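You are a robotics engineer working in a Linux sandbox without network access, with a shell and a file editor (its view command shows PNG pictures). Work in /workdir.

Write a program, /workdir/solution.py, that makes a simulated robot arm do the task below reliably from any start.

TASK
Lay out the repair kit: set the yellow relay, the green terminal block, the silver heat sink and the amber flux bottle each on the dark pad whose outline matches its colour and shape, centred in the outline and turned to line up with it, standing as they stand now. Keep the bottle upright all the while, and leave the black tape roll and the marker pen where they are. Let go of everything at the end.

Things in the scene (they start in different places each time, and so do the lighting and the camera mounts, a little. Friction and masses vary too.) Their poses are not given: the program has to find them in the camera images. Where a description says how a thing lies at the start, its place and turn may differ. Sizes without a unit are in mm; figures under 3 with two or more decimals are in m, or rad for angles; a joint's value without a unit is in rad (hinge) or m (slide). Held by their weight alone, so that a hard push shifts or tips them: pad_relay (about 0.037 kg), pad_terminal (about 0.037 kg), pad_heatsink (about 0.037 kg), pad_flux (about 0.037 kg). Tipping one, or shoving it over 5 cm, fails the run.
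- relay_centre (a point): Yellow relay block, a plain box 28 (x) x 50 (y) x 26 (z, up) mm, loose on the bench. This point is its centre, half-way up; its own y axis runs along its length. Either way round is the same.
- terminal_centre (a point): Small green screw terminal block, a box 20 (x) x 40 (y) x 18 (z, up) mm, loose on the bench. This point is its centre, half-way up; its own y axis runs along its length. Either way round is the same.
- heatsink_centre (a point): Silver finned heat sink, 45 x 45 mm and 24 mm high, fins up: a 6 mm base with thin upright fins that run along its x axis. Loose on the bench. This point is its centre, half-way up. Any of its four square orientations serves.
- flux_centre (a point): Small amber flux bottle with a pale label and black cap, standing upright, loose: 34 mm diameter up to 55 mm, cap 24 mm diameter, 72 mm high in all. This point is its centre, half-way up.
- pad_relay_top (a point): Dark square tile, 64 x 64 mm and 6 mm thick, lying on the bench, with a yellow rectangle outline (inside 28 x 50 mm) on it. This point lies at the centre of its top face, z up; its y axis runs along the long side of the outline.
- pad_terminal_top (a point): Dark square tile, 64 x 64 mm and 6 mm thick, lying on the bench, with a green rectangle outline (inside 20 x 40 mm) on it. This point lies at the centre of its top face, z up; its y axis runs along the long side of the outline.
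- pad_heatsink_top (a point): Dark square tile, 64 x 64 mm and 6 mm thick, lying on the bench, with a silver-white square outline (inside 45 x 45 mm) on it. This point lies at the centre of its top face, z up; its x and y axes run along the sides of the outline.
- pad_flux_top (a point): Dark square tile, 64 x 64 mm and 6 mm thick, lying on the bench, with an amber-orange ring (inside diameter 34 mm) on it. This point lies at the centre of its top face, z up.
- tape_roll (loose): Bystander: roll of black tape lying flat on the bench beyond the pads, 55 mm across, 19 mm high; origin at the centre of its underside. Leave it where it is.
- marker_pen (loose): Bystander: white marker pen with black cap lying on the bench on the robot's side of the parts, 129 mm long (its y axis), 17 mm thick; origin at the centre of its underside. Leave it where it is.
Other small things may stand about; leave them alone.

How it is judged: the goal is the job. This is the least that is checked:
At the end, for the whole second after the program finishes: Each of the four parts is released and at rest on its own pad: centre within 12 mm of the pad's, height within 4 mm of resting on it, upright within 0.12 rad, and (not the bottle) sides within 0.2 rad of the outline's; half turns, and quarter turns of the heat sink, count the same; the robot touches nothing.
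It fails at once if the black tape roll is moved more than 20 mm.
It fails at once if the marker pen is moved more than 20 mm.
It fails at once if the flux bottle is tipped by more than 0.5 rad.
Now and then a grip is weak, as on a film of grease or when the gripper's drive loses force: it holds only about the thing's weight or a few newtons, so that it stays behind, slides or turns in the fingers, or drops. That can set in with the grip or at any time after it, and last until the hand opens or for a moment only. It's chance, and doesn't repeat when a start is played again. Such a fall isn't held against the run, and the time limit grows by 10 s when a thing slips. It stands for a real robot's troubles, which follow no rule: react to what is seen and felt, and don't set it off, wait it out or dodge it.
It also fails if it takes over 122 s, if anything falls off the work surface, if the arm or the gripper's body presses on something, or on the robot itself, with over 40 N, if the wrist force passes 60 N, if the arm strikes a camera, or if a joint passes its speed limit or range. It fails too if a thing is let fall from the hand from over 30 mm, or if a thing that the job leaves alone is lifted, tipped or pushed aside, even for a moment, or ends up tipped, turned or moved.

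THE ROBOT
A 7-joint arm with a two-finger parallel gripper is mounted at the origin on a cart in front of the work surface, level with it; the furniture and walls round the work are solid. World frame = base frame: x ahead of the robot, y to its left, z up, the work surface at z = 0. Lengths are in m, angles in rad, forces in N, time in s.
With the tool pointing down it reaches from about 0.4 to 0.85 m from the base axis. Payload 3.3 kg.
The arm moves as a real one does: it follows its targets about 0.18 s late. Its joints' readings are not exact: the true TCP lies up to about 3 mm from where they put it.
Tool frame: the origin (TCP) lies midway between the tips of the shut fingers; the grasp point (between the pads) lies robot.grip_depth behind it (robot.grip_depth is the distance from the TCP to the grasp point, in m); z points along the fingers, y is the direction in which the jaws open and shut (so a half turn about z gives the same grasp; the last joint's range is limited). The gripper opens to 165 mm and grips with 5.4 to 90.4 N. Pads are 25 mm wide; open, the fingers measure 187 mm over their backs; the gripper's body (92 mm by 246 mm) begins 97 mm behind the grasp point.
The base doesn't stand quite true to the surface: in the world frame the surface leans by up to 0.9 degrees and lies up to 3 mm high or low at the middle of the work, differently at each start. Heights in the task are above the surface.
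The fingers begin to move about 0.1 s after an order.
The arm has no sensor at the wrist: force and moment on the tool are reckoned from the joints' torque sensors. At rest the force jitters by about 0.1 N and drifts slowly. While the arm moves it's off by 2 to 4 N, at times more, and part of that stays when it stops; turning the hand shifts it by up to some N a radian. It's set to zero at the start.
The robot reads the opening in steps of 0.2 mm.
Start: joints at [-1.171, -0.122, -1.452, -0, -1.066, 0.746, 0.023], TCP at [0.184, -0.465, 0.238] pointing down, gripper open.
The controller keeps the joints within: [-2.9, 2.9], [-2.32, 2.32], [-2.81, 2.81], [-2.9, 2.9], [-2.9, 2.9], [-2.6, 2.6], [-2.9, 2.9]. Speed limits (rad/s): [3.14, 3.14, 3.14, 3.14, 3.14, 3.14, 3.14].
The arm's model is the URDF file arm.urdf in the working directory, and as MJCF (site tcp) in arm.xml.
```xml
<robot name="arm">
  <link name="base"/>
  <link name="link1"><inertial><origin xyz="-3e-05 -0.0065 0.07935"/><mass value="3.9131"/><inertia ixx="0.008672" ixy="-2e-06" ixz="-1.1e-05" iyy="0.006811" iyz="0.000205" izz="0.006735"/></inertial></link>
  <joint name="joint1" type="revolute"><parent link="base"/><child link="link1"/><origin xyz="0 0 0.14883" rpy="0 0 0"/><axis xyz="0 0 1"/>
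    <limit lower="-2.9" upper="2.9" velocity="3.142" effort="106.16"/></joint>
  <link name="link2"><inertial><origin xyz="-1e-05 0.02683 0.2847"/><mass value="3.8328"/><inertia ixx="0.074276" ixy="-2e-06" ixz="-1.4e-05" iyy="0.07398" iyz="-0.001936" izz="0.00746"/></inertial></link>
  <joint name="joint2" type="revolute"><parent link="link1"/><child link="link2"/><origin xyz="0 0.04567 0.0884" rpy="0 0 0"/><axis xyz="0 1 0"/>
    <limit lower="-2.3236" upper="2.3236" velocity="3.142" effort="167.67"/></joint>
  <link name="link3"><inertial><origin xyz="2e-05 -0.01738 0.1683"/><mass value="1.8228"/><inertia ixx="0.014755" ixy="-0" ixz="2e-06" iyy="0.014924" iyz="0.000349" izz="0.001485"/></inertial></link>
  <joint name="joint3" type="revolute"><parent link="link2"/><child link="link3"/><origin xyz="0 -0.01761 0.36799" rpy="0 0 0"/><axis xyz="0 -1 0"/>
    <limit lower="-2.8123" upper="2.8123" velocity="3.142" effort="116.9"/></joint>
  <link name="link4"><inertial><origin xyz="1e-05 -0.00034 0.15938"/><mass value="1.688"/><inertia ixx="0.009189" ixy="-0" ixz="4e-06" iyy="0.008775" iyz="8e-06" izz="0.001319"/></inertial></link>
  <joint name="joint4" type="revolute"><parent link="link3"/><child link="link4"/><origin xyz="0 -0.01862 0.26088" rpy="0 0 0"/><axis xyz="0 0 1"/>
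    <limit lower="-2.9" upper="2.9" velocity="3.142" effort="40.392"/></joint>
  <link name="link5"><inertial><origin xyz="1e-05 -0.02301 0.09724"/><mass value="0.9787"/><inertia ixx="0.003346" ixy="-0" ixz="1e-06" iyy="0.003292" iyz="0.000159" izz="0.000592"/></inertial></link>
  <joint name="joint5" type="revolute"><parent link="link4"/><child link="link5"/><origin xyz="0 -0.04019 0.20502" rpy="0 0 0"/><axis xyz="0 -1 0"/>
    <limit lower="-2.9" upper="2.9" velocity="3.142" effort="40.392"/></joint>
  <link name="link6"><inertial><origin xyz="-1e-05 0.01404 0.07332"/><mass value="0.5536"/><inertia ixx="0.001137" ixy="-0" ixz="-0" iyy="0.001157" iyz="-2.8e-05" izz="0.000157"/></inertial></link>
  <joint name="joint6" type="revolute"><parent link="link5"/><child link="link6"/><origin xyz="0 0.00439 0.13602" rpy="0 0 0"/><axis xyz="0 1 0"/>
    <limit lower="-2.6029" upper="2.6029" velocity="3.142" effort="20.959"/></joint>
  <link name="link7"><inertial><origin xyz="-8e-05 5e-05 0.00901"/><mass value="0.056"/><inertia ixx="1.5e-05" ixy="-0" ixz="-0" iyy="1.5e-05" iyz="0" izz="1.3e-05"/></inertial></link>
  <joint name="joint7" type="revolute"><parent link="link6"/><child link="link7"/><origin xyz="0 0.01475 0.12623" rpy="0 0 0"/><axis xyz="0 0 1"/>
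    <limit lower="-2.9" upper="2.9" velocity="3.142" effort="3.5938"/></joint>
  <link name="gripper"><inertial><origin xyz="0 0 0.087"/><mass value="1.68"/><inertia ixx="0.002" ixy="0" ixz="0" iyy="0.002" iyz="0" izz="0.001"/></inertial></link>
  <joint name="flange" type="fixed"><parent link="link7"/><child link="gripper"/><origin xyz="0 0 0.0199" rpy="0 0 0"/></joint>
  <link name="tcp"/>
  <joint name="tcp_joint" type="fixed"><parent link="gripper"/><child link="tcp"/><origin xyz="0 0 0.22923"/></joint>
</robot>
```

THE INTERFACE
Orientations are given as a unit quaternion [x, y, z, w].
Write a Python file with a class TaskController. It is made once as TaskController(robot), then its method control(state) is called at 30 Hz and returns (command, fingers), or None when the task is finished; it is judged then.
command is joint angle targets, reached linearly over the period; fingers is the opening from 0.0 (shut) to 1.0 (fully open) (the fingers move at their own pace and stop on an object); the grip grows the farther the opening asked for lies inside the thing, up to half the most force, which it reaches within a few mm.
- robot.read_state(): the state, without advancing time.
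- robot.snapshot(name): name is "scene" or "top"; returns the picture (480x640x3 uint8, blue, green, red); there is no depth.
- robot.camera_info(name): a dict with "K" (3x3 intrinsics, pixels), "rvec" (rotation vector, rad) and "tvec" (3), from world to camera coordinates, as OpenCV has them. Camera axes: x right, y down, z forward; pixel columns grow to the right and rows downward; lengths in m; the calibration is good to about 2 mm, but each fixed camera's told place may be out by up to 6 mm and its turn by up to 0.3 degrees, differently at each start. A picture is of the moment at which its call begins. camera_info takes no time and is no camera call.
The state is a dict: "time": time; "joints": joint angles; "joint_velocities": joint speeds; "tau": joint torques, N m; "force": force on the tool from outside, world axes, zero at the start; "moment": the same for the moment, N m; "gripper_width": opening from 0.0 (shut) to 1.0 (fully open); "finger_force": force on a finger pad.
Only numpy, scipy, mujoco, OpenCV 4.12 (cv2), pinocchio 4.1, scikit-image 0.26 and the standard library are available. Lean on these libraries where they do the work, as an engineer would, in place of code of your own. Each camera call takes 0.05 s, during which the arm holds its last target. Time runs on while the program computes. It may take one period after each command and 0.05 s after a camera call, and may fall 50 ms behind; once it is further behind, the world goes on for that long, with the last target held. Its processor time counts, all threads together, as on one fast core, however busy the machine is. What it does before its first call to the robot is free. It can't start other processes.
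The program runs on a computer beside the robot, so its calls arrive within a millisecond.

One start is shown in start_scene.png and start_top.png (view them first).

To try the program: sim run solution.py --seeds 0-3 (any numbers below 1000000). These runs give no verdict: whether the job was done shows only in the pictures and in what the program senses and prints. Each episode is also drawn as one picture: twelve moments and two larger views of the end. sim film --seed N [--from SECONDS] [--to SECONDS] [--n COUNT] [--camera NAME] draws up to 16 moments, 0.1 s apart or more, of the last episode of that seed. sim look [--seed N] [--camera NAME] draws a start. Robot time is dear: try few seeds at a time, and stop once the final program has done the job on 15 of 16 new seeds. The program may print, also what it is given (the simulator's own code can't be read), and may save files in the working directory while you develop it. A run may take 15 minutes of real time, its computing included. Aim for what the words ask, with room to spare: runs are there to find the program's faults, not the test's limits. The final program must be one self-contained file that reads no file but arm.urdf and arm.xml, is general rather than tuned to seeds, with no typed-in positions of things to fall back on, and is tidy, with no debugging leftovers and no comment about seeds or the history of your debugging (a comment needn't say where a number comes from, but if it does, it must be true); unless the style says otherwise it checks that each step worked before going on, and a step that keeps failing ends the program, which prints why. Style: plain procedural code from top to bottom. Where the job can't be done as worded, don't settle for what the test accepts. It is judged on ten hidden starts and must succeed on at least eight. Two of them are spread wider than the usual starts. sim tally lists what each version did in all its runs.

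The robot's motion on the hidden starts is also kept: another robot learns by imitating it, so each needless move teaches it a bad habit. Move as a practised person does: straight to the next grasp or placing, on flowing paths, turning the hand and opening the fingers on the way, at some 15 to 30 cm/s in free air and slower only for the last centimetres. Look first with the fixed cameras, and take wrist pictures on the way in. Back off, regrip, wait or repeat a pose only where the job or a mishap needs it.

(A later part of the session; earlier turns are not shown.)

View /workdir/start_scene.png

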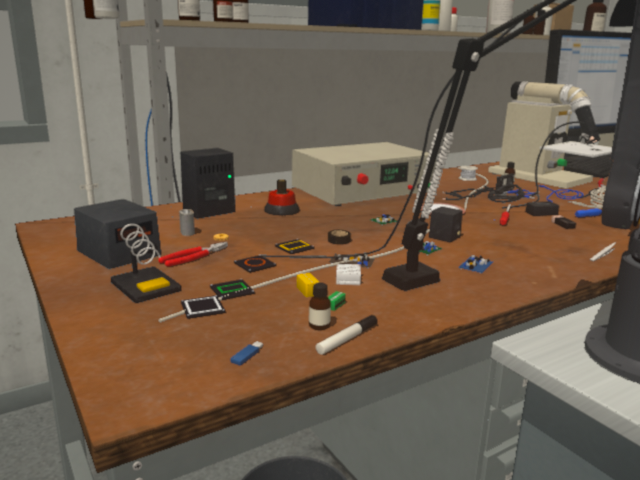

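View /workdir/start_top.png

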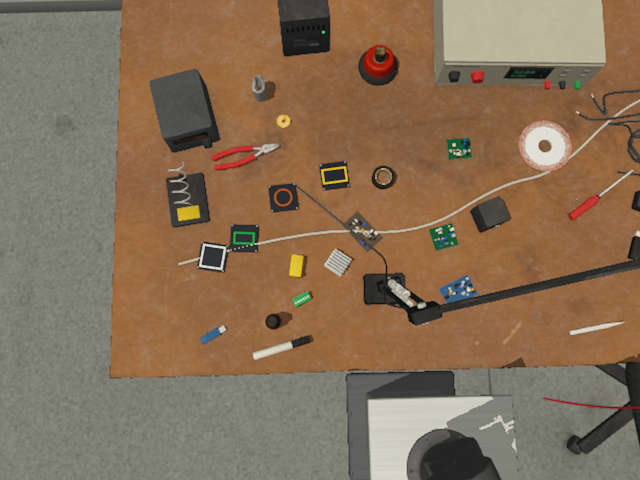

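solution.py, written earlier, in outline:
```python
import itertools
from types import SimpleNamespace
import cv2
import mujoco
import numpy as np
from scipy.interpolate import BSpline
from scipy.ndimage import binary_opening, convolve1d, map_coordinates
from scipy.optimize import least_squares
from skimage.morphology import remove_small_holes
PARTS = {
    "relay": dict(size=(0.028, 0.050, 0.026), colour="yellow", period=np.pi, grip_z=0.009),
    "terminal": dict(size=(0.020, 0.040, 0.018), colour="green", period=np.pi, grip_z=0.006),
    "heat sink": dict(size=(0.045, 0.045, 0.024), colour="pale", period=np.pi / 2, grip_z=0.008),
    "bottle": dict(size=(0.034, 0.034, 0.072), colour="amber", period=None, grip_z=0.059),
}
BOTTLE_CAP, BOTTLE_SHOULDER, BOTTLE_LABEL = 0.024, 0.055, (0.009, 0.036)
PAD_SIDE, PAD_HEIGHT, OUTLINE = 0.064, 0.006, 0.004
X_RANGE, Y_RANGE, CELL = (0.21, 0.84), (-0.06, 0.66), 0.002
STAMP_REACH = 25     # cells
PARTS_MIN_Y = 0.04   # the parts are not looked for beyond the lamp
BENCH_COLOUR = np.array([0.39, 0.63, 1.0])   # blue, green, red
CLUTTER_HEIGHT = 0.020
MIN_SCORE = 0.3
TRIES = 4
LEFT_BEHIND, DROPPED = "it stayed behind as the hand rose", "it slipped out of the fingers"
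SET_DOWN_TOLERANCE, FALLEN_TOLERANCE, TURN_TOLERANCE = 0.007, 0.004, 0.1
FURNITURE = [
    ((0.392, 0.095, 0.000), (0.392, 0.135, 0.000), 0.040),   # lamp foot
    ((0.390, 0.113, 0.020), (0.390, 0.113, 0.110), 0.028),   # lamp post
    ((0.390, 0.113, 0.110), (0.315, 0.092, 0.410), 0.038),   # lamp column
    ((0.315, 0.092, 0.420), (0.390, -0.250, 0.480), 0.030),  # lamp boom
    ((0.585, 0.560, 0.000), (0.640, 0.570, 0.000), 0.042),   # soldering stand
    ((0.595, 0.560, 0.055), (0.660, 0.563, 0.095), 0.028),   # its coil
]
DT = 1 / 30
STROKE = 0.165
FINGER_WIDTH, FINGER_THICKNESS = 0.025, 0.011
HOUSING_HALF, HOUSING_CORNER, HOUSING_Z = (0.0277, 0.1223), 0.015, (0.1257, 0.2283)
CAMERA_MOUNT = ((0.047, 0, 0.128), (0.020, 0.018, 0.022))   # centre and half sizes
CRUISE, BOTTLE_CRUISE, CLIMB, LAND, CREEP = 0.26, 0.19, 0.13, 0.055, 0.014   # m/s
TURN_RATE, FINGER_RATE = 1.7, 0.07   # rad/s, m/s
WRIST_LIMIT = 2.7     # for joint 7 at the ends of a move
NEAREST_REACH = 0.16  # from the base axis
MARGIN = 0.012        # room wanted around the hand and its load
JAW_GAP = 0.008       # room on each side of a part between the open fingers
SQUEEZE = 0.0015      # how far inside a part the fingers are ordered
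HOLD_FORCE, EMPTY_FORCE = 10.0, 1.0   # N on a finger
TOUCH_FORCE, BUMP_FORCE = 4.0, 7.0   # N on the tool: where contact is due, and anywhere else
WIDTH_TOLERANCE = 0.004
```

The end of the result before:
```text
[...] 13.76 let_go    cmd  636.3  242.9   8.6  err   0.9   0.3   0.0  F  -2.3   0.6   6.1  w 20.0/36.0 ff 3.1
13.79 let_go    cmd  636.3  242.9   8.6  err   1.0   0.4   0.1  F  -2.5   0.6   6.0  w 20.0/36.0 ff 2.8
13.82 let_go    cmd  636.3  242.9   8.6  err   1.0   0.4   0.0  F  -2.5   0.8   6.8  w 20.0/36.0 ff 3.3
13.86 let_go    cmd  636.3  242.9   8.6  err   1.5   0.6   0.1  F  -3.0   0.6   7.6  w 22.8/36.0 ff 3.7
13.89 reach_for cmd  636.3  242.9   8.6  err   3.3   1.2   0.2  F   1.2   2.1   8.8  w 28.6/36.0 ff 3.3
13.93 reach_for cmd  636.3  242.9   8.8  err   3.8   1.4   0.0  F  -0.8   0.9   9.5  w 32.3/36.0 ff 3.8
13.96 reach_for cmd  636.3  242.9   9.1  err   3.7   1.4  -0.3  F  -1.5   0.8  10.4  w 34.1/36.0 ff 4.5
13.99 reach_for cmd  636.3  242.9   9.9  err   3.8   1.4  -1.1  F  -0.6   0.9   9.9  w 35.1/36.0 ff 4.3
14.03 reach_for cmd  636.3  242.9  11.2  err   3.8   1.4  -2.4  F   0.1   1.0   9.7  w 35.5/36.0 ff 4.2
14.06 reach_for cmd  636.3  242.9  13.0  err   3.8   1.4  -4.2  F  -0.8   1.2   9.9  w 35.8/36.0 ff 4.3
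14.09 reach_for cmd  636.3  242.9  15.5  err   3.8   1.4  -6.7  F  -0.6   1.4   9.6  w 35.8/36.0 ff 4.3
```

```bash
cd /workdir && md5sum solution.py && sim run solution.py --seeds 112-115 && sim tally | tail -3 && python - <<'P'
import cv2,glob,numpy as np
ims=[]
for s in range(112,116):
    im=cv2.imread(glob.glob(f'pics/film_*_{s}.png')[0])
    a=cv2.resize(im[675+110:675+360,130:430],None,fx=1.6,fy=1.6,interpolation=cv2.INTER_CUBIC)
    b=cv2.resize(im[675+150:675+380,600+130:600+380],(435,400),interpolation=cv2.INTER_CUBIC)
    cv2.putText(a,str(s),(5,20),0,0.7,(0,255,255),2); ims.append(np.hstack([a,b]))
cv2.imwrite('pics/ends_c.png',np.vstack([np.hstack(ims[i:i+2]) for i in (0,2)]))
P
```

View /workdir/pics/ends_c.png

```text
a192547336102de8b0db76ab257ecdae  solution.py
seed 112: ran (28.65 s, 0.73 s of it while the program computed)
  peaks (forces smoothed over 0.04 s; joint_speed as a share of its limit): {'wrist_N': 10.12, 'joint_speed': 0.62}
  printed:
    11.1 s, terminal: it stayed behind as the hand rose
    relay: on its pad, seen 1.2 mm off centre and 0.01 rad out of line
    terminal: on its pad, seen 1.0 mm off centre and 0.02 rad out of line
    heat sink: on its pad, seen 1.0 mm off centre and 0.00 rad out of line
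    bottle: on its pad, seen 0.1 mm off centre and 0.00 rad out of line
seed 113: ran (27.49 s, 1.02 s of it while the program computed)
  peaks (forces smoothed over 0.04 s; joint_speed as a share of its limit): {'wrist_N': 11.89, 'joint_speed': 0.48}
  printed:
    relay: on its pad, seen 1.7 mm off centre and 0.01 rad out of line
    terminal: on its pad, seen 1.3 mm off centre and 0.02 rad out of line
    heat sink: on its pad, seen 6.6 mm off centre and 0.04 rad out of line
    bottle: on its pad, seen 0.3 mm off centre and 0.00 rad out of line
seed 114: ran (26.62 s, 0.78 s of it while the program computed)
  peaks (forces smoothed over 0.04 s; joint_speed as a share of its limit): {'wrist_N': 11.7, 'joint_speed': 0.65}
  printed:
    relay: on its pad, seen 0.9 mm off centre and 0.01 rad out of line
    terminal: on its pad, seen 1.3 mm off centre and 0.00 rad out of line
    heat sink: on its pad, seen 1.3 mm off centre and 0.04 rad out of line
    bottle: on its pad, seen 0.7 mm off centre and 0.00 rad out of line
seed 115: ran (27.71 s, 0.84 s of it while the program computed)
  peaks (forces smoothed over 0.04 s; joint_speed as a share of its limit): {'wrist_N': 12.15, 'joint_speed': 0.48}
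  printed:
    relay: on its pad, seen 0.7 mm off centre and 0.00 rad out of line
    terminal: on its pad, seen 0.4 mm off centre and 0.01 rad out of line
    heat sink: on its pad, seen 2.3 mm off centre and 0.01 rad out of line
    bottle: on its pad, seen 1.5 mm off centre and 0.00 rad out of line
seed 112 drawn, picture: /workdir/pics/film_56_112.png
seed 113 drawn, picture: /workdir/pics/film_56_113.png
seed 114 drawn, picture: /workdir/pics/film_56_114.png
seed 115 drawn, picture: /workdir/pics/film_56_115.png
4 run
version 8, dev.py: 1 runs, on seeds 14; peak wrist force 9 N, highest fall 0 mm, largest shift of a thing to be left alone 0 mm
version 9, solution.py as it stands: 16 runs, on seeds 100-115; peak wrist force 14 N, highest fall 0 mm, largest shift of a thing to be left alone 0 mm
version 10, dev.py: 2 runs, on seeds 104,111; peak wrist force 14 N, highest fall 0 mm, largest shift of a thing to be left alone 0 mm
```

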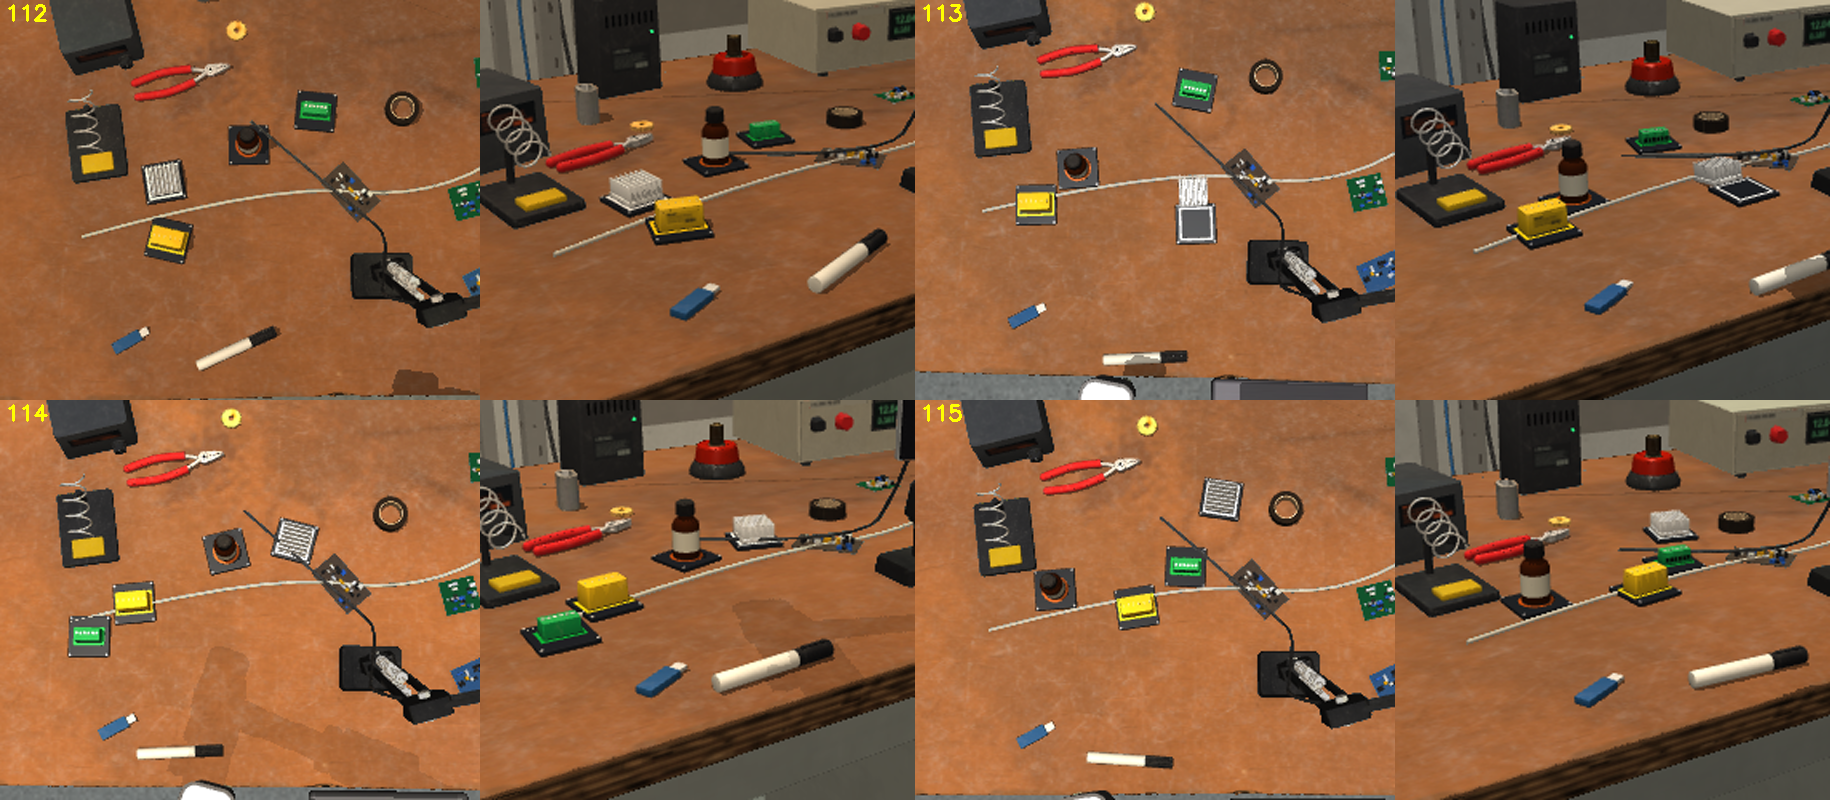

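```bash
cd /workdir && cp pics/film_56_113.png /tmp/orig113.png; cat tail.py; cat dry.py | head -60; ls data | head -80; sim look --seed 113 --camera top
```

View /workdir/pics/film_56_113.png

```text

import pickle, copy, hashlib
_TC=TaskController
class _R:
    def __init__(s,r,o): s.r=r; s.o=o
    def read_state(s): return s.r.read_state()
    def camera_info(s,c): return s.r.camera_info(c)
    def snapshot(s,c):
        st=s.r.read_state(); im=s.r.snapshot(c); w=s.o.world
        s.o.pics.append((c,im,st,copy.deepcopy({k:v for k,v in vars(w).items() if k not in('robot','forces')}) if 0 else ([None if t.pose is None else (t.pose.copy(),t.base) for t in w.things],dict(w.errors),w.bench.copy())))
        return im
class TaskController(_TC):
    def __init__(s,robot):
        s.pics=[];s.log=[];super().__init__(_R(robot,s))
    def control(s,st):
        try: c=super().control(st)
        except Exception:
            import traceback; print(traceback.format_exc()); c=None
        g=s.steps
        while getattr(g,'gi_yieldfrom',None) is not None: g=g.gi_yieldfrom
        s.log.append((st,c,g.__name__,s.world.hand.copy()))
        if c is None:
            w=s.world; w.robot=None; h=hashlib.md5(s.pics[0][1].tobytes()).hexdigest()[:6]
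            pickle.dump((s.log,s.pics,w),open(f'data/r_{h}.pk','wb')); print('LOG',h,'bench',(w.bench*1000).round(1),[[len(x) for x in v] for v in w.sightings.values()])
        return c
# offline: plan all moves on saved starts, with a full-arm check against the lamp
import pickle,time,sys,glob
import solution as S
from solution import *
import kin
ARM=[('link2',(0,.03,0),(0,.03,.368),.055),('link3',(0,-.019,0),(0,-.019,.24),.046),('link4',(0,0,0),(0,0,.2),.033),('link5',(0,.08,0),(0,-.01,0),.046),('link5',(0,-.022,0),(0,-.022,.136),.036),('link6',(0,.015,0),(0,-.045,0),.038),('link6',(0,.015,0),(0,.015,.14),.031)]
L=np.vstack([np.c_[np.linspace(a,b,25),np.full(25,r)] for a,b,r in FURNITURE[:4]])
def armclear(q):
    tcp_frame(q); o=[]
    for n,a,b,r in ARM:
        P=DATA.body(n).xpos+np.linspace(a,b,12)@DATA.body(n).xmat.reshape(3,3).T
        o.append((np.linalg.norm(P[:,None]-L[None,:,:3],axis=2)-L[:,3]).min()-r)
    return min(o)
class R:
    def __init__(s,d): s.d=d
    def snapshot(s,c): return s.d[c][0]
    def camera_info(s,c): return s.d[c][1]
    def read_state(s): return s.d['state']
def plan(w,draw=None):
    out='';T=0;am=1;qv=0
    for k,part in enumerate(choose_order(w,w.parts,GATE[-1,:2])):
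        t=time.process_time()
        g=choose_grip(w,part);sp=obstacles(w);y=checked(way_to_part(w,part,g));p,o=y.poses,y.openings
        t=time.process_time()-t
        c1=clearance(p,o,sp).min();w.hand=p[-1];w.opening=g.width
        sp=obstacles(w,[part,part.pad]);t2=time.process_time()
        y=checked(way_to_pad(w,part,g,w.hand));p2,o2=y.poses,y.openings
        t2=time.process_time()-t2
        c2=clearance(p2,o2,sp,g.load).min();w.hand=p2[-1];w.opening=g.width+2*JAW_GAP;set_pose(w,part,part.pad.pose)
        Q=np.array([joints_for(x) for x in np.vstack([p,p2])]);am=min(am,min(armclear(q) for q in Q[::3]));qv=max(qv,np.abs(np.diff(Q,axis=0)).max()*30);T+=len(Q)/30
        out+=' | %s w%.0f y%.1f>%.1f c%.0f,%.0f h%.0f t%.0f,%.0f'%(part.name[:4],g.width*1e3,g.pick,g.place,c1*1e3,c2*1e3,(p2[:,2].max()-part.grip_z)*1e3,t*1e3,t2*1e3)
        if draw is not None:
            for pp,col in((p,(255,255,0)),(p2,(255,0,255))): cv2.polylines(draw,[np.int32(np.c_[.66-pp[:,1],.85-pp[:,0]]*800)],False,col,1,cv2.LINE_AA)
    return out+' T%.0f arm%.0f qv%.1f'%(T,am*1e3,qv)
if __name__=='__main__':
  from ortho import ortho
  ims=[]
  for s in range(20):
    d=pickle.load(open(f'data/s{s}.pkl','rb')); w=TaskController(R(d)).world
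    t=time.process_time();survey(w);t=time.process_time()-t
    im=ortho(*d['top'],x0=.1,x1=.85,y0=-.1,y1=.66,res=.00125)
    for p in back_project(w.cameras['top'],w.clutter_pixels,w.bench,0): cv2.circle(im,(int((.66-p[1])*800),int((.85-p[0])*800)),1,(0,255,0),-1)
    try: print(s,'%.2f'%t,plan(w,im))
    except Stop as e: print(s,e)
    ims.append(im)
  cv2.imwrite('pics/a.png',np.vstack([np.hstack(ims[i:i+4]) for i in(0,4,8)]))
ex.pk
run0.pk
run1.pk
run10.pk
run104.pk
run11.pk
run111.pk
run12.pk
run13.pk
run14.pk
run2.pk
run3.pk
run4.pk
run5.pk
run6.pk
run7.pk
run8.pk
run9.pk
s0.pkl
s1.pkl
s10.pkl
s11.pkl
s12.pkl
s13.pkl
s14.pkl
s15.pkl
s16.pkl
s17.pkl
s18.pkl
s19.pkl
s2.pkl
s3.pkl
s4.pkl
s5.pkl
s6.pkl
s7.pkl
s8.pkl
s9.pkl
picture: /workdir/pics/look_5.png
```

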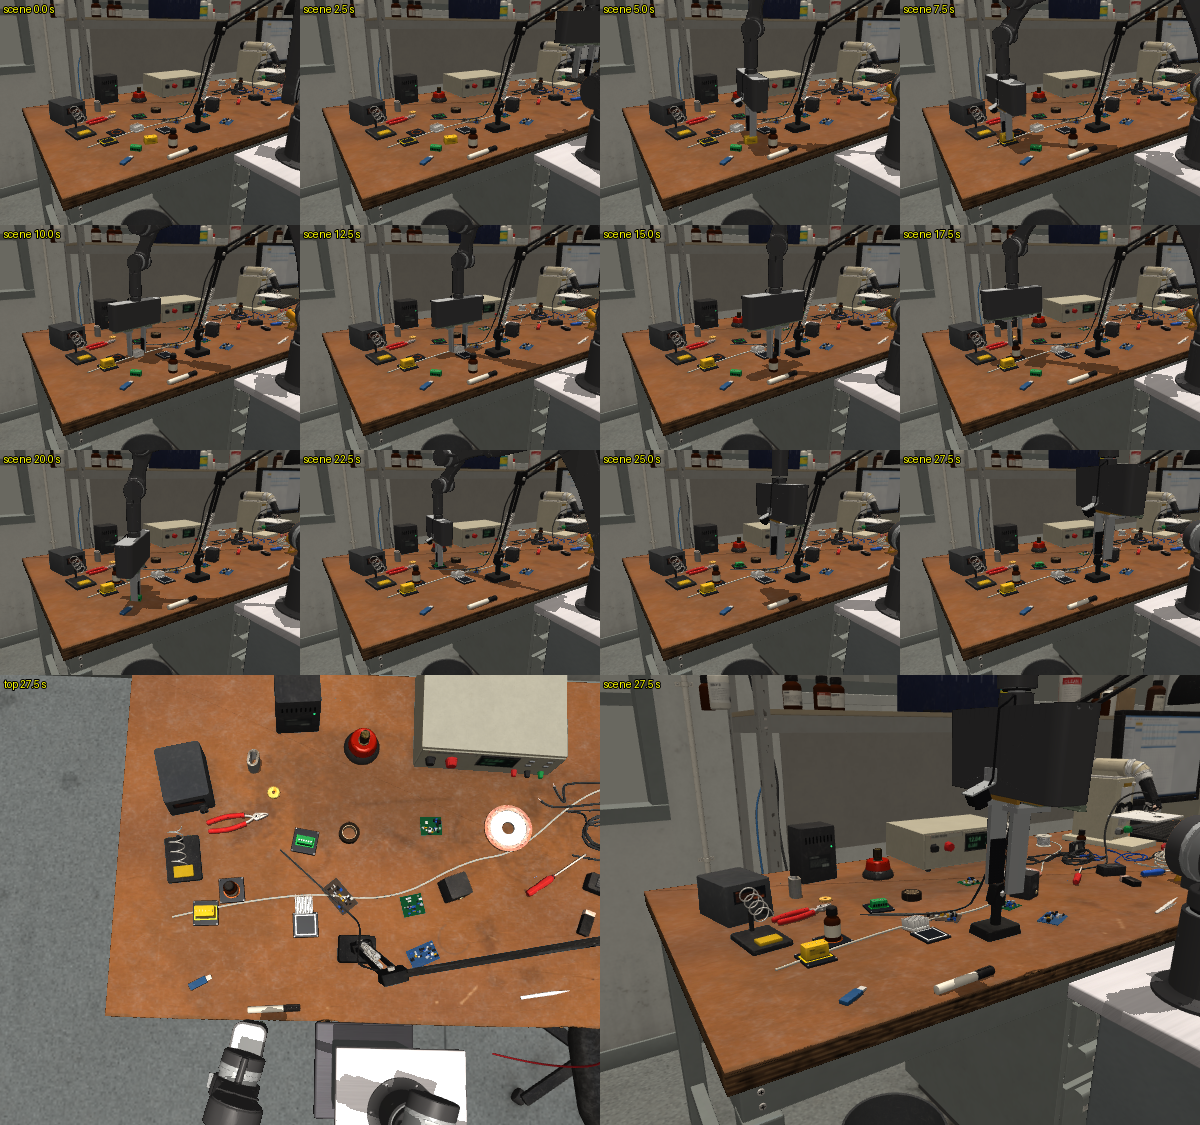

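```bash
cd /workdir && cat probe.py; cat margins.py; cat cast.py; cat relook2.py
```

View /workdir/pics/look_5.png

```text
import numpy as np, cv2, pickle, glob
class TaskController:
    def __init__(s, robot):
        n=len(glob.glob('data/*.pkl'))
        d={c:(robot.snapshot(c),robot.camera_info(c)) for c in ('scene','top')}
        d['state']=robot.read_state(); d['gd']=robot.grip_depth
        import hashlib
        h=hashlib.md5(d['top'][0].tobytes()).hexdigest()[:6]
        pickle.dump(d,open(f'data/{h}.pkl','wb'))
        print(h,d['gd'],d['state'],d['top'][1],d['scene'][1], [a for a in dir(robot) if not a.startswith('_')])
    def control(s,state): return None
from dry import *
np.set_printoptions(precision=2,suppress=True,linewidth=200)
A=[];B=[]
for s in range(20):
    d=pickle.load(open(f'data/s{s}.pkl','rb')); w=TaskController(R(d)).world; survey(w)
    masks={c:colour_masks(d[c][0]) for c in w.cameras};al=open_bench(w);a=[];b=[]
    for th in w.things:
        if not th.is_pad: al[:50]=0
        a.append(search(w,masks,th,al)[0]);a2=al.copy();cv2.circle(a2,cell_of(th.pose),20,0,-1);z=search(w,masks,th,a2);b.append(z[0]);z[0]>.58 and th.name!="relay" and print(s,th.name,round(a[-1],2),round(z[0],2),z[1])
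        cv2.circle(al, cell_of(th.pose), round((min(th.size[:2]) / 2 + 0.014) / CELL), 0, -1)
    A.append(a);B.append(b)
A=np.array(A);B=np.array(B);print(A.min(0),B.max(0),(A-B).min(0))
from dry import *
rng=np.random.default_rng(0);bad=0;n=0;E=[]
for s in range(20):
    d=pickle.load(open(f'data/s{s}.pkl','rb')); w0=TaskController(R(d)).world; survey(w0)
    for k in range(5):
        e=dict(d)
        for c in ('top','scene'):
            g=rng.uniform(.6,1.3)*rng.uniform(.88,1.12,3); e[c]=(np.clip(d[c][0]*g+rng.normal(0,2,d[c][0].shape),0,255).astype(np.uint8),d[c][1])
            if c=='top': gt=g
        w=TaskController(R(e)).world;n+=1
        try:
            survey(w); er=[np.hypot(*(a.pose-b.pose)[:2]) for a,b in zip(w.things,w0.things)];E.append(max(er))
            if max(er)>.003: bad+=1;print(s,gt.round(2),np.round(er,3))
            if len(w.clutter_pixels)>2*len(w0.clutter_pixels): print(s,gt.round(2),'clutter',len(w.clutter_pixels))
        except Stop as x: bad+=1;print(s,gt.round(2),x)
print(bad,n,np.percentile(E,[50,90]))
import pickle,sys,time,numpy as np,cv2
import solution
from solution import *
np.set_printoptions(precision=1,suppress=True,linewidth=200)
T=[]
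S0=solution.search
def S1(w,m,t,a):
    r=S0(w,m,t,a); print('%s %.2f'%(t.name[:3]+'P'*t.is_pad,r[0]),((r[1]-t.pad.pose)[:2]*1e3).round() if t.name=='bottle' else '',end=' '); return r
solution.search=S1
for s in sys.argv[1:]:
  log,pics,w0=pickle.load(open(f'data/run{s}.pk','rb'))
  for i,(c,im,st,(P,E,b)) in enumerate(pics[2:-1],2):
    if c=='top' and pics[i+1][0]=='scene' and pics[i+1][2]['time']-st['time']<.06:
        w=__import__('copy').deepcopy(w0)
        w.things=[]
        for n,(q,bb),k in zip(list(PARTS)*2,P,range(8)):
            if k<4: pt,pd=new_things(n); w.parts[k]=pt; w.things.append(pd); t=pd
            else: t=w.parts[k-4]; w.things.append(t)
            t.pose,t.base=q,bb; t.tries=1; t.set_down=k>3 and misfit(t)[0]<.005
        w.robot=SimpleNamespace(snapshot={'top':im,'scene':pics[i+1][1]}.get);t0=time.process_time()
        try: look_again(w)
        except Stop as e: print(e)
        print('|',s,round(st['time']),np.array([misfit(p)[0] for p in w.parts])*1e3,'%.2fs'%(time.process_time()-t0))
        x,y=190,150;v=cv2.resize(im[y:y+240,x:x+190],None,fx=3,fy=3,interpolation=cv2.INTER_CUBIC)
        for t in w.things: cv2.polylines(v,[np.int32((cv2.convexHull(faces(w,w.cameras['top'],t,t.pose)[0 if t.is_pad else -1].astype(np.float32))-(x,y)+.5)*3*16-8)],True,(255,255*t.is_pad,255*(not t.is_pad)),1,cv2.LINE_AA,4)
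        T.append(v)
T=T[-12:];T+=[T[0]*0]*(-len(T)%4)
cv2.imwrite('pics/a.png',np.vstack([np.hstack(T[i:i+4]) for i in range(0,len(T),4)]))
```

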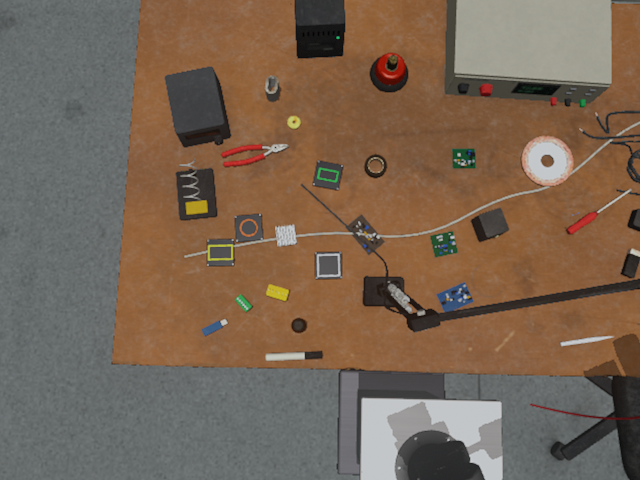

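```bash
cd /workdir && md5sum solution.py && cp solution.py /tmp/solution_v9.py && sim run probe.py --seeds 113-113 | cut -c1-120 | head -5; f=$(ls -t data/*.pkl | head -1); echo $f; case $f in data/s*.pkl) ;; *) mv $f data/s113.pkl;; esac; ls -la data/s113.pkl
cat > t113.py <<'P'
from dry import *
np.set_printoptions(precision=3,suppress=True,linewidth=200)
d=pickle.load(open('data/s113.pkl','rb')); w=TaskController(R(d)).world
masks={c:colour_masks(d[c][0]) for c in w.cameras}
al=open_bench(w)
for th in w.things[:4]:
    a=search(w,masks,th,al);a2=al.copy();cv2.circle(a2,cell_of(a[1]),15,0,-1);print(th.name,a,search(w,masks,th,a2))
im=d['top'][0]
t=[im[215:290,200:350]]+[cv2.cvtColor((masks['top'][k][215:290,200:350]*255).clip(0,255).astype(np.uint8),cv2.COLOR_GRAY2BGR) for k in ('pale','dark','redness')]
t=[cv2.resize(x,None,fx=5,fy=5,interpolation=cv2.INTER_NEAREST) for x in t]
cv2.imwrite('pics/a.png',np.vstack([np.hstack(t[:2]),np.hstack(t[2:])]))
print(im[265,328],im[250,360],masks['top']['redness'][265,328],masks['top']['blueness'][265,328])
P
python t113.py
```

View /workdir/pics/a.png

```text
a192547336102de8b0db76ab257ecdae  solution.py
seed 113: ran (1.4 s)
  peaks (forces smoothed over 0.04 s; joint_speed as a share of its limit): {'wrist_N': 0.07, 'joint_speed': 0.0}
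  printed:
    376383 0.0115 {'time': 0.1, 'joints': array([-1.17083507e+00, -1.20138906e-01, -1.45447745e+00,  7.84314435e-05,
           -1.06707873e+00,  7.48300543e-01,  2.31959177e-02]), 'joint_velocities': array([ 0.00031812,  0.00031498,  0.
data/376383.pkl
-rw-r--r-- 1 agent agent 1844436 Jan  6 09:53 data/s113.pkl
relay's pad (0.8304274082183838, array([0.478, 0.5  , 0.   ])) (0.2697901129722595, array([0.512, 0.5  , 0.   ]))
terminal's pad (0.714336097240448, array([0.674, 0.252, 2.827])) (0.2301868349313736, array([ 0.512, -0.02 ,  1.885]))
heat sink's pad (0.409294992685318, array([0.506, 0.25 , 0.   ])) (0.37577304244041443, array([0.508, 0.22 , 0.   ]))
bottle's pad (0.8000860810279846, array([0.54 , 0.436, 0.   ])) (0.3424328565597534, array([0.802, 0.338, 0.314]))
[87 86 87] [ 68 101 144] 0.6258993 0.5472581
```

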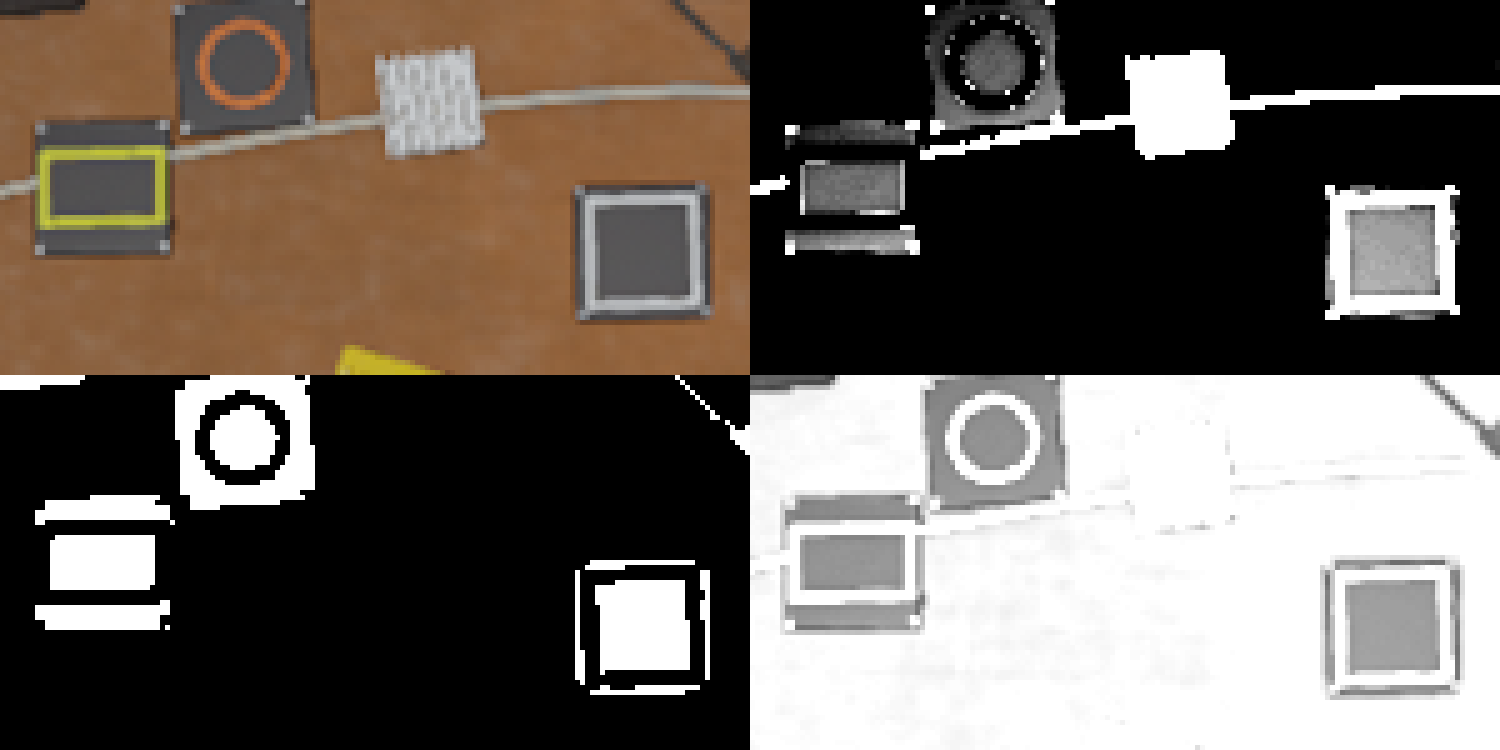

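```bash
cd /workdir && python - <<'P'
import cv2,pickle,numpy as np
d=pickle.load(open('data/s113.pkl','rb'));a=cv2.imread('pics/look_5.png');print(a.shape,np.abs(a.astype(int)-d['top'][0]).mean())
for c in('top','scene'):
    I=[pickle.load(open(f'data/s{s}.pkl','rb'))[c][1] for s in range(20)]
    print(c,np.std([i['K'][0,0] for i in I]),np.std([np.ravel(i['rvec']) for i in I],0),np.std([np.ravel(i['tvec']) for i in I],0))
P
time sim look --seed 1000 --camera top; time sim look --seed 1000; sim --help 2>&1 | head -20
```

```text
(480, 640, 3) 0.4531369357638889
top 1.1368683772161603e-13 [0.01907863 0.02338655 0.02009709] [0.01140645 0.01121948 0.01611963]
scene 0.0 [0.02485765 0.01841486 0.01701029] [0.01340648 0.01056767 0.012463  ]
picture: /workdir/pics/look_6.png
picture: /workdir/pics/look_7.png
usage: sim [-h] {run,look,film,tally} ...

positional arguments:
  {run,look,film,tally}

options:
  -h, --help            show this help message and exit

real	0m1.984s
user	0m0.022s
sys	0m0.005s

real	0m0.828s
user	0m0.020s
sys	0m0.004s
```

```bash
cd /workdir && mkdir -p looks && for s in $(seq 1000 1199); do for c in top scene; do p=$(sim look --seed $s --camera $c | sed 's/picture: //'); mv "$p" looks/${s}_$c.png; done; done; ls looks | wc -l; sim tally | tail -2
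cat > reg.py <<'P'
# give each drawn start an approximate calibration by matching it against a saved start
import pickle,cv2,numpy as np,glob
from solution import *
sift=cv2.SIFT_create(4000,contrastThreshold=0.015)
def feats(im):
    g=cv2.cvtColor(im,cv2.COLOR_BGR2GRAY); g=np.clip(g*(90/np.median(g)),0,255).astype(np.uint8)
    k,d=sift.detectAndCompute(g,None); return np.array([x.pt for x in k]),d
refs=[pickle.load(open(f'data/s{s}.pkl','rb')) for s in range(20)]
cams={c:[told_camera(r[c][1]) for r in refs] for c in('top','scene')}
F={c:[feats(r[c][0]) for r in refs] for c in cams}
bf=cv2.BFMatcher()
def match(a,b): return [(m.queryIdx,m.trainIdx) for m,n in bf.knnMatch(a,b,k=2) if m.distance<.7*n.distance]
from scipy.spatial.transform import Rotation as Ro
for s in range(1000,1200):
    d={'state':refs[0]['state']}
    for c in cams:
        im=cv2.imread(f'looks/{s}_{c}.png');p,de=feats(im);X=[];U=[]
        for j in range(5):
            m=np.array(match(F[c][j][1],de));P=back_project(cams[c][j],F[c][j][0][m[:,0]],np.zeros(3),0.004)
            ok=(P[:,0]>.2)&(P[:,0]<.95)&(P[:,1]>-.5)&(P[:,1]<.68);X.append(P[ok]);U.append(p[m[ok,1]])
        X=np.vstack(X);U=np.vstack(U);c0=cams[c][0];eye=np.mean([-k.R.T@k.t for k in cams[c]],0)
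        def cam(x):
            Rm=cv2.Rodrigues(x[:3])[0]@c0.R;return SimpleNamespace(K=c0.K,R=Rm,t=-Rm@(eye+x[3:]))
        x=np.zeros(6)
        for fs in (5,1): x=least_squares(lambda x:np.r_[(project(cam(x),X)-U).ravel(),x[3:]/.01],x,loss='cauchy',f_scale=fs).x
        k=cam(x);d[c]=(im,dict(K=c0.K,rvec=cv2.Rodrigues(k.R)[0].ravel(),tvec=k.t))
    pickle.dump(d,open(f'looks/{s}.pkl','wb'))
P
time python reg.py
```

```text
400
version 9, solution.py as it stands: 16 runs, on seeds 100-115; peak wrist force 14 N, highest fall 0 mm, largest shift of a thing to be left alone 0 mm
version 10, dev.py: 2 runs, on seeds 104,111; peak wrist force 14 N, highest fall 0 mm, largest shift of a thing to be left alone 0 mm

real	1m41.619s
user	2m13.481s
sys	0m0.387s
```

```bash
cd /workdir && cat > big.py <<'P'
import sys,pickle
from dry import *
import solution
np.set_printoptions(precision=2,suppress=True,linewidth=200)
S0=solution.search;rec=[]
def S1(w,m,t,a):
    r=S0(w,m,t,a);a2=a.copy();cv2.circle(a2,cell_of(r[1]),15,0,-1);z=S0(w,m,t,a2);rec.append((r[0],z[0]));return r
solution.search=S1
A=[];crops=[];ids=[];W={}
for s in list(range(1000,1200))+[113]+list(range(20)):
    d=pickle.load(open(f'looks/{s}.pkl' if s>=1000 else f'data/s{s}.pkl','rb')); w=TaskController(R(d)).world;rec.clear()
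    try: survey(w)
    except Stop as e: print(s,e,np.array(rec).T);continue
    r=np.array(rec);A.append(r);ids.append(s);row=[];w.robot=None;W[s]=w
    for t,(a,b) in zip(w.things,r):
        if a-b<.12 or a<.42: print(s,t.name,round(a,2),round(b,2),t.pose)
        row.append(cv2.getRectSubPix(d['top'][0],(36,36),tuple(map(float,t.pixel))))
    crops.append(np.hstack(row))
A=np.array(A);print([t.name for t in w.things]);print('min best',A[:,:,0].min(0),'\nmax second',A[:,:,1].max(0),'\nmin gap',(A[:,:,0]-A[:,:,1]).min(0))
pickle.dump(W,open('looks/worlds.pk','wb'))
crops+=[crops[0]*0]*(-len(crops)%38)
cv2.imwrite('pics/a.png',np.hstack([np.vstack(crops[i:i+38]) for i in range(0,len(crops),38)]))
P
time python big.py
```

View /workdir/pics/a.png

```text
1001 heat sink's pad 0.4 0.35 [0.58 0.38 0.24]
1021 heat sink's pad 0.4 0.32 [ 0.57  0.34 -0.13]
1044 heat sink's pad 0.39 0.32 [ 0.46  0.52 -0.01]
1081 cannot find the terminal's pad [[0.71 0.21]
 [0.21 0.2 ]]
1085 heat sink's pad 0.46 0.38 [0.55 0.26 1.35]
1157 heat sink's pad 0.35 0.3 [0.56 0.34 0.16]
1177 heat sink's pad 0.3 0.29 [0.5  0.24 0.09]
1184 cannot find the bottle's pad [[0.75 0.74 0.69 0.22]
 [0.22 0.2  0.25 0.21]]
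1187 heat sink's pad 0.44 0.35 [0.53 0.47 0.13]
1189 bottle's pad 0.35 0.32 [0.33 0.27 0.66]
1189 bottle 0.61 0.57 [0.49 0.15 0.  ]
1195 heat sink's pad 0.32 0.31 [0.46 0.49 0.24]
113 heat sink's pad 0.41 0.38 [0.51 0.25 0.06]
["relay's pad", "terminal's pad", "heat sink's pad", "bottle's pad", 'relay', 'terminal', 'heat sink', 'bottle']
min best [0.63 0.65 0.3  0.35 0.91 0.58 0.73 0.61] 
max second [0.32 0.28 0.42 0.39 0.59 0.15 0.52 0.65] 
min gap [0.41 0.41 0.01 0.03 0.34 0.5  0.21 0.04]

real	2m58.913s
user	2m58.882s
sys	0m0.229s
```

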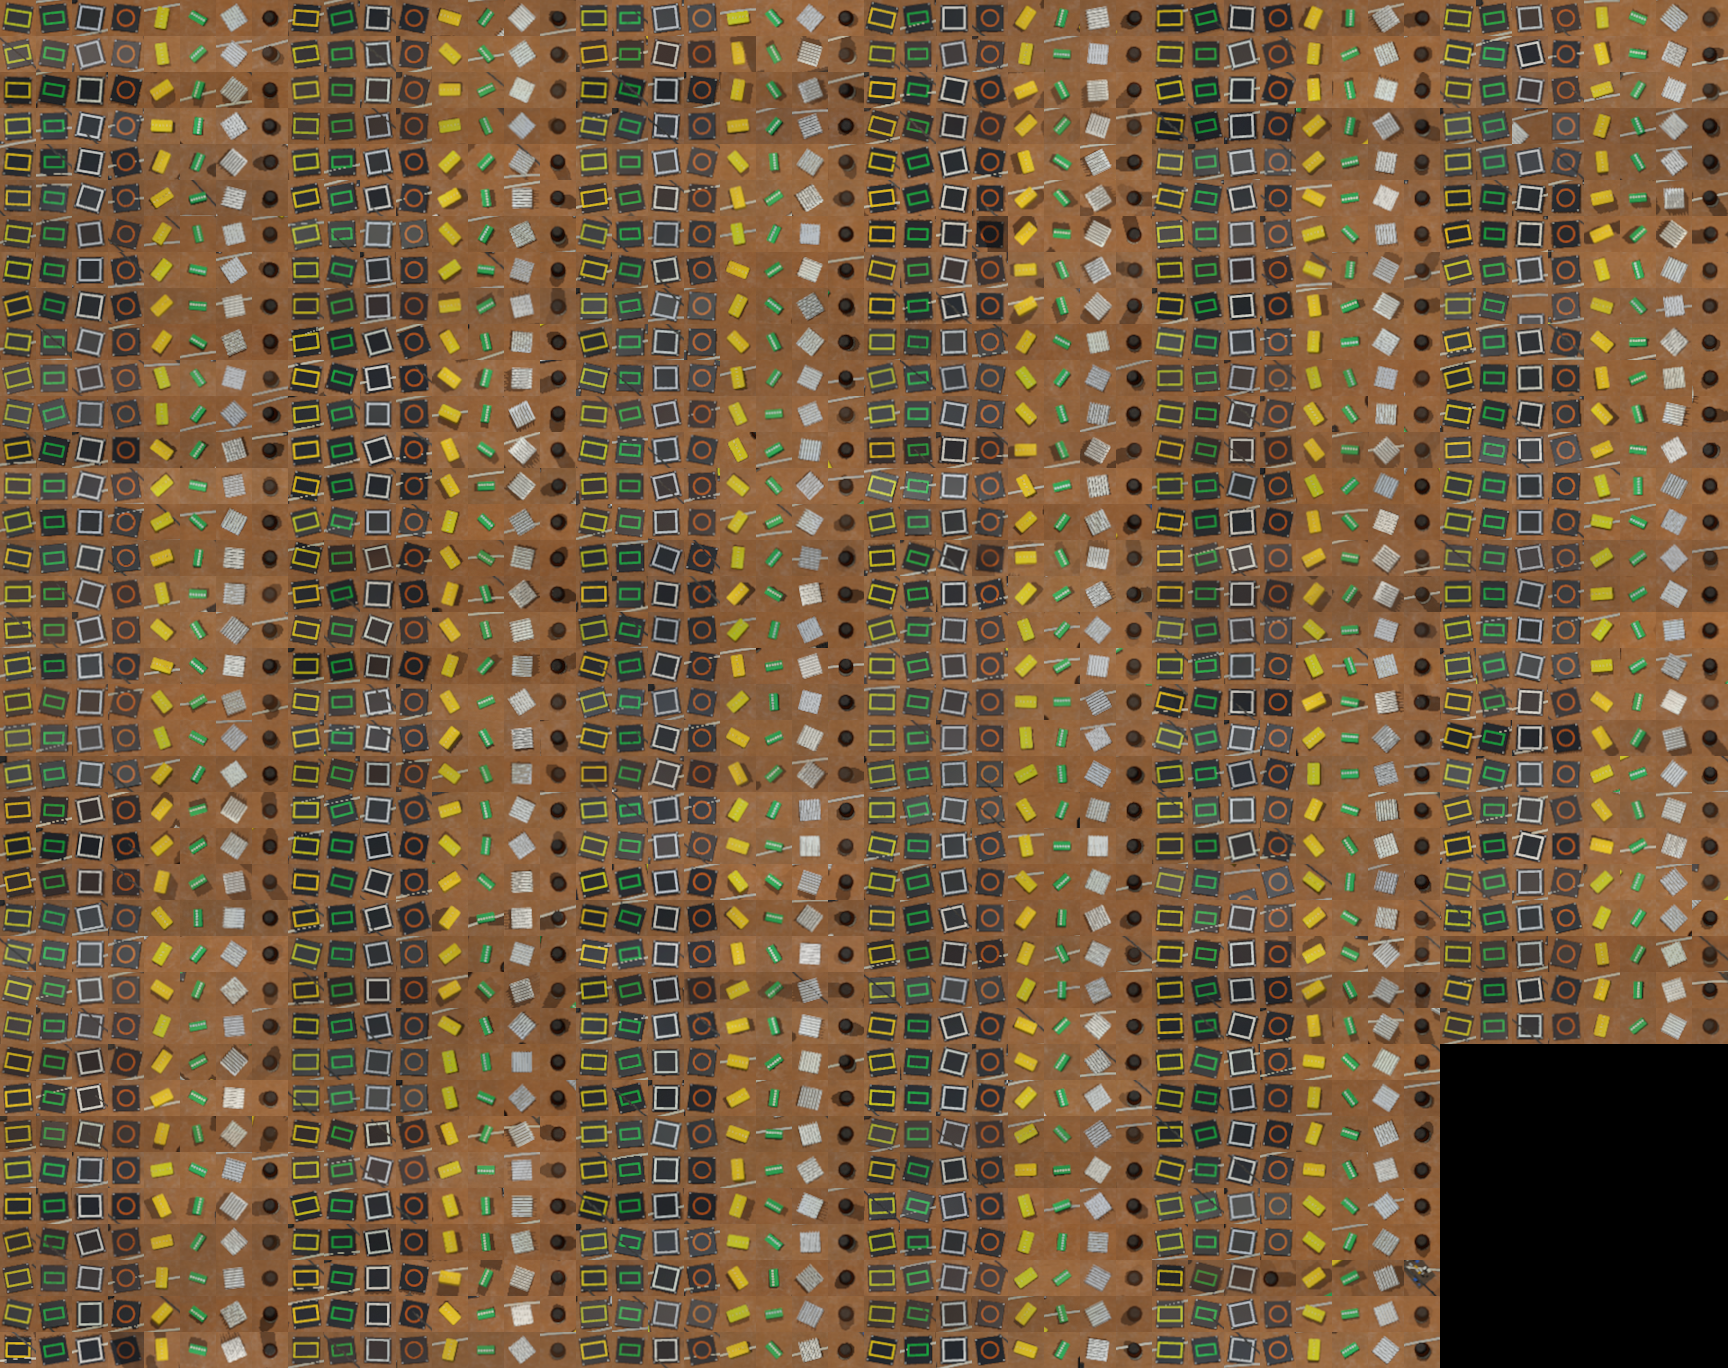

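```bash
cd /workdir && python - <<'P'
import cv2,numpy as np
T=[]
for s in (1081,1184,1189,1177,1195,1157):
    im=cv2.imread(f'looks/{s}_top.png')[110:390,130:430];im=cv2.resize(im,None,fx=2,fy=2,interpolation=cv2.INTER_CUBIC);cv2.putText(im,str(s),(5,20),0,.7,(0,255,255),2);T.append(im)
cv2.imwrite('pics/a.png',np.vstack([np.hstack(T[:3]),np.hstack(T[3:])]))
P
```

View /workdir/pics/a.png

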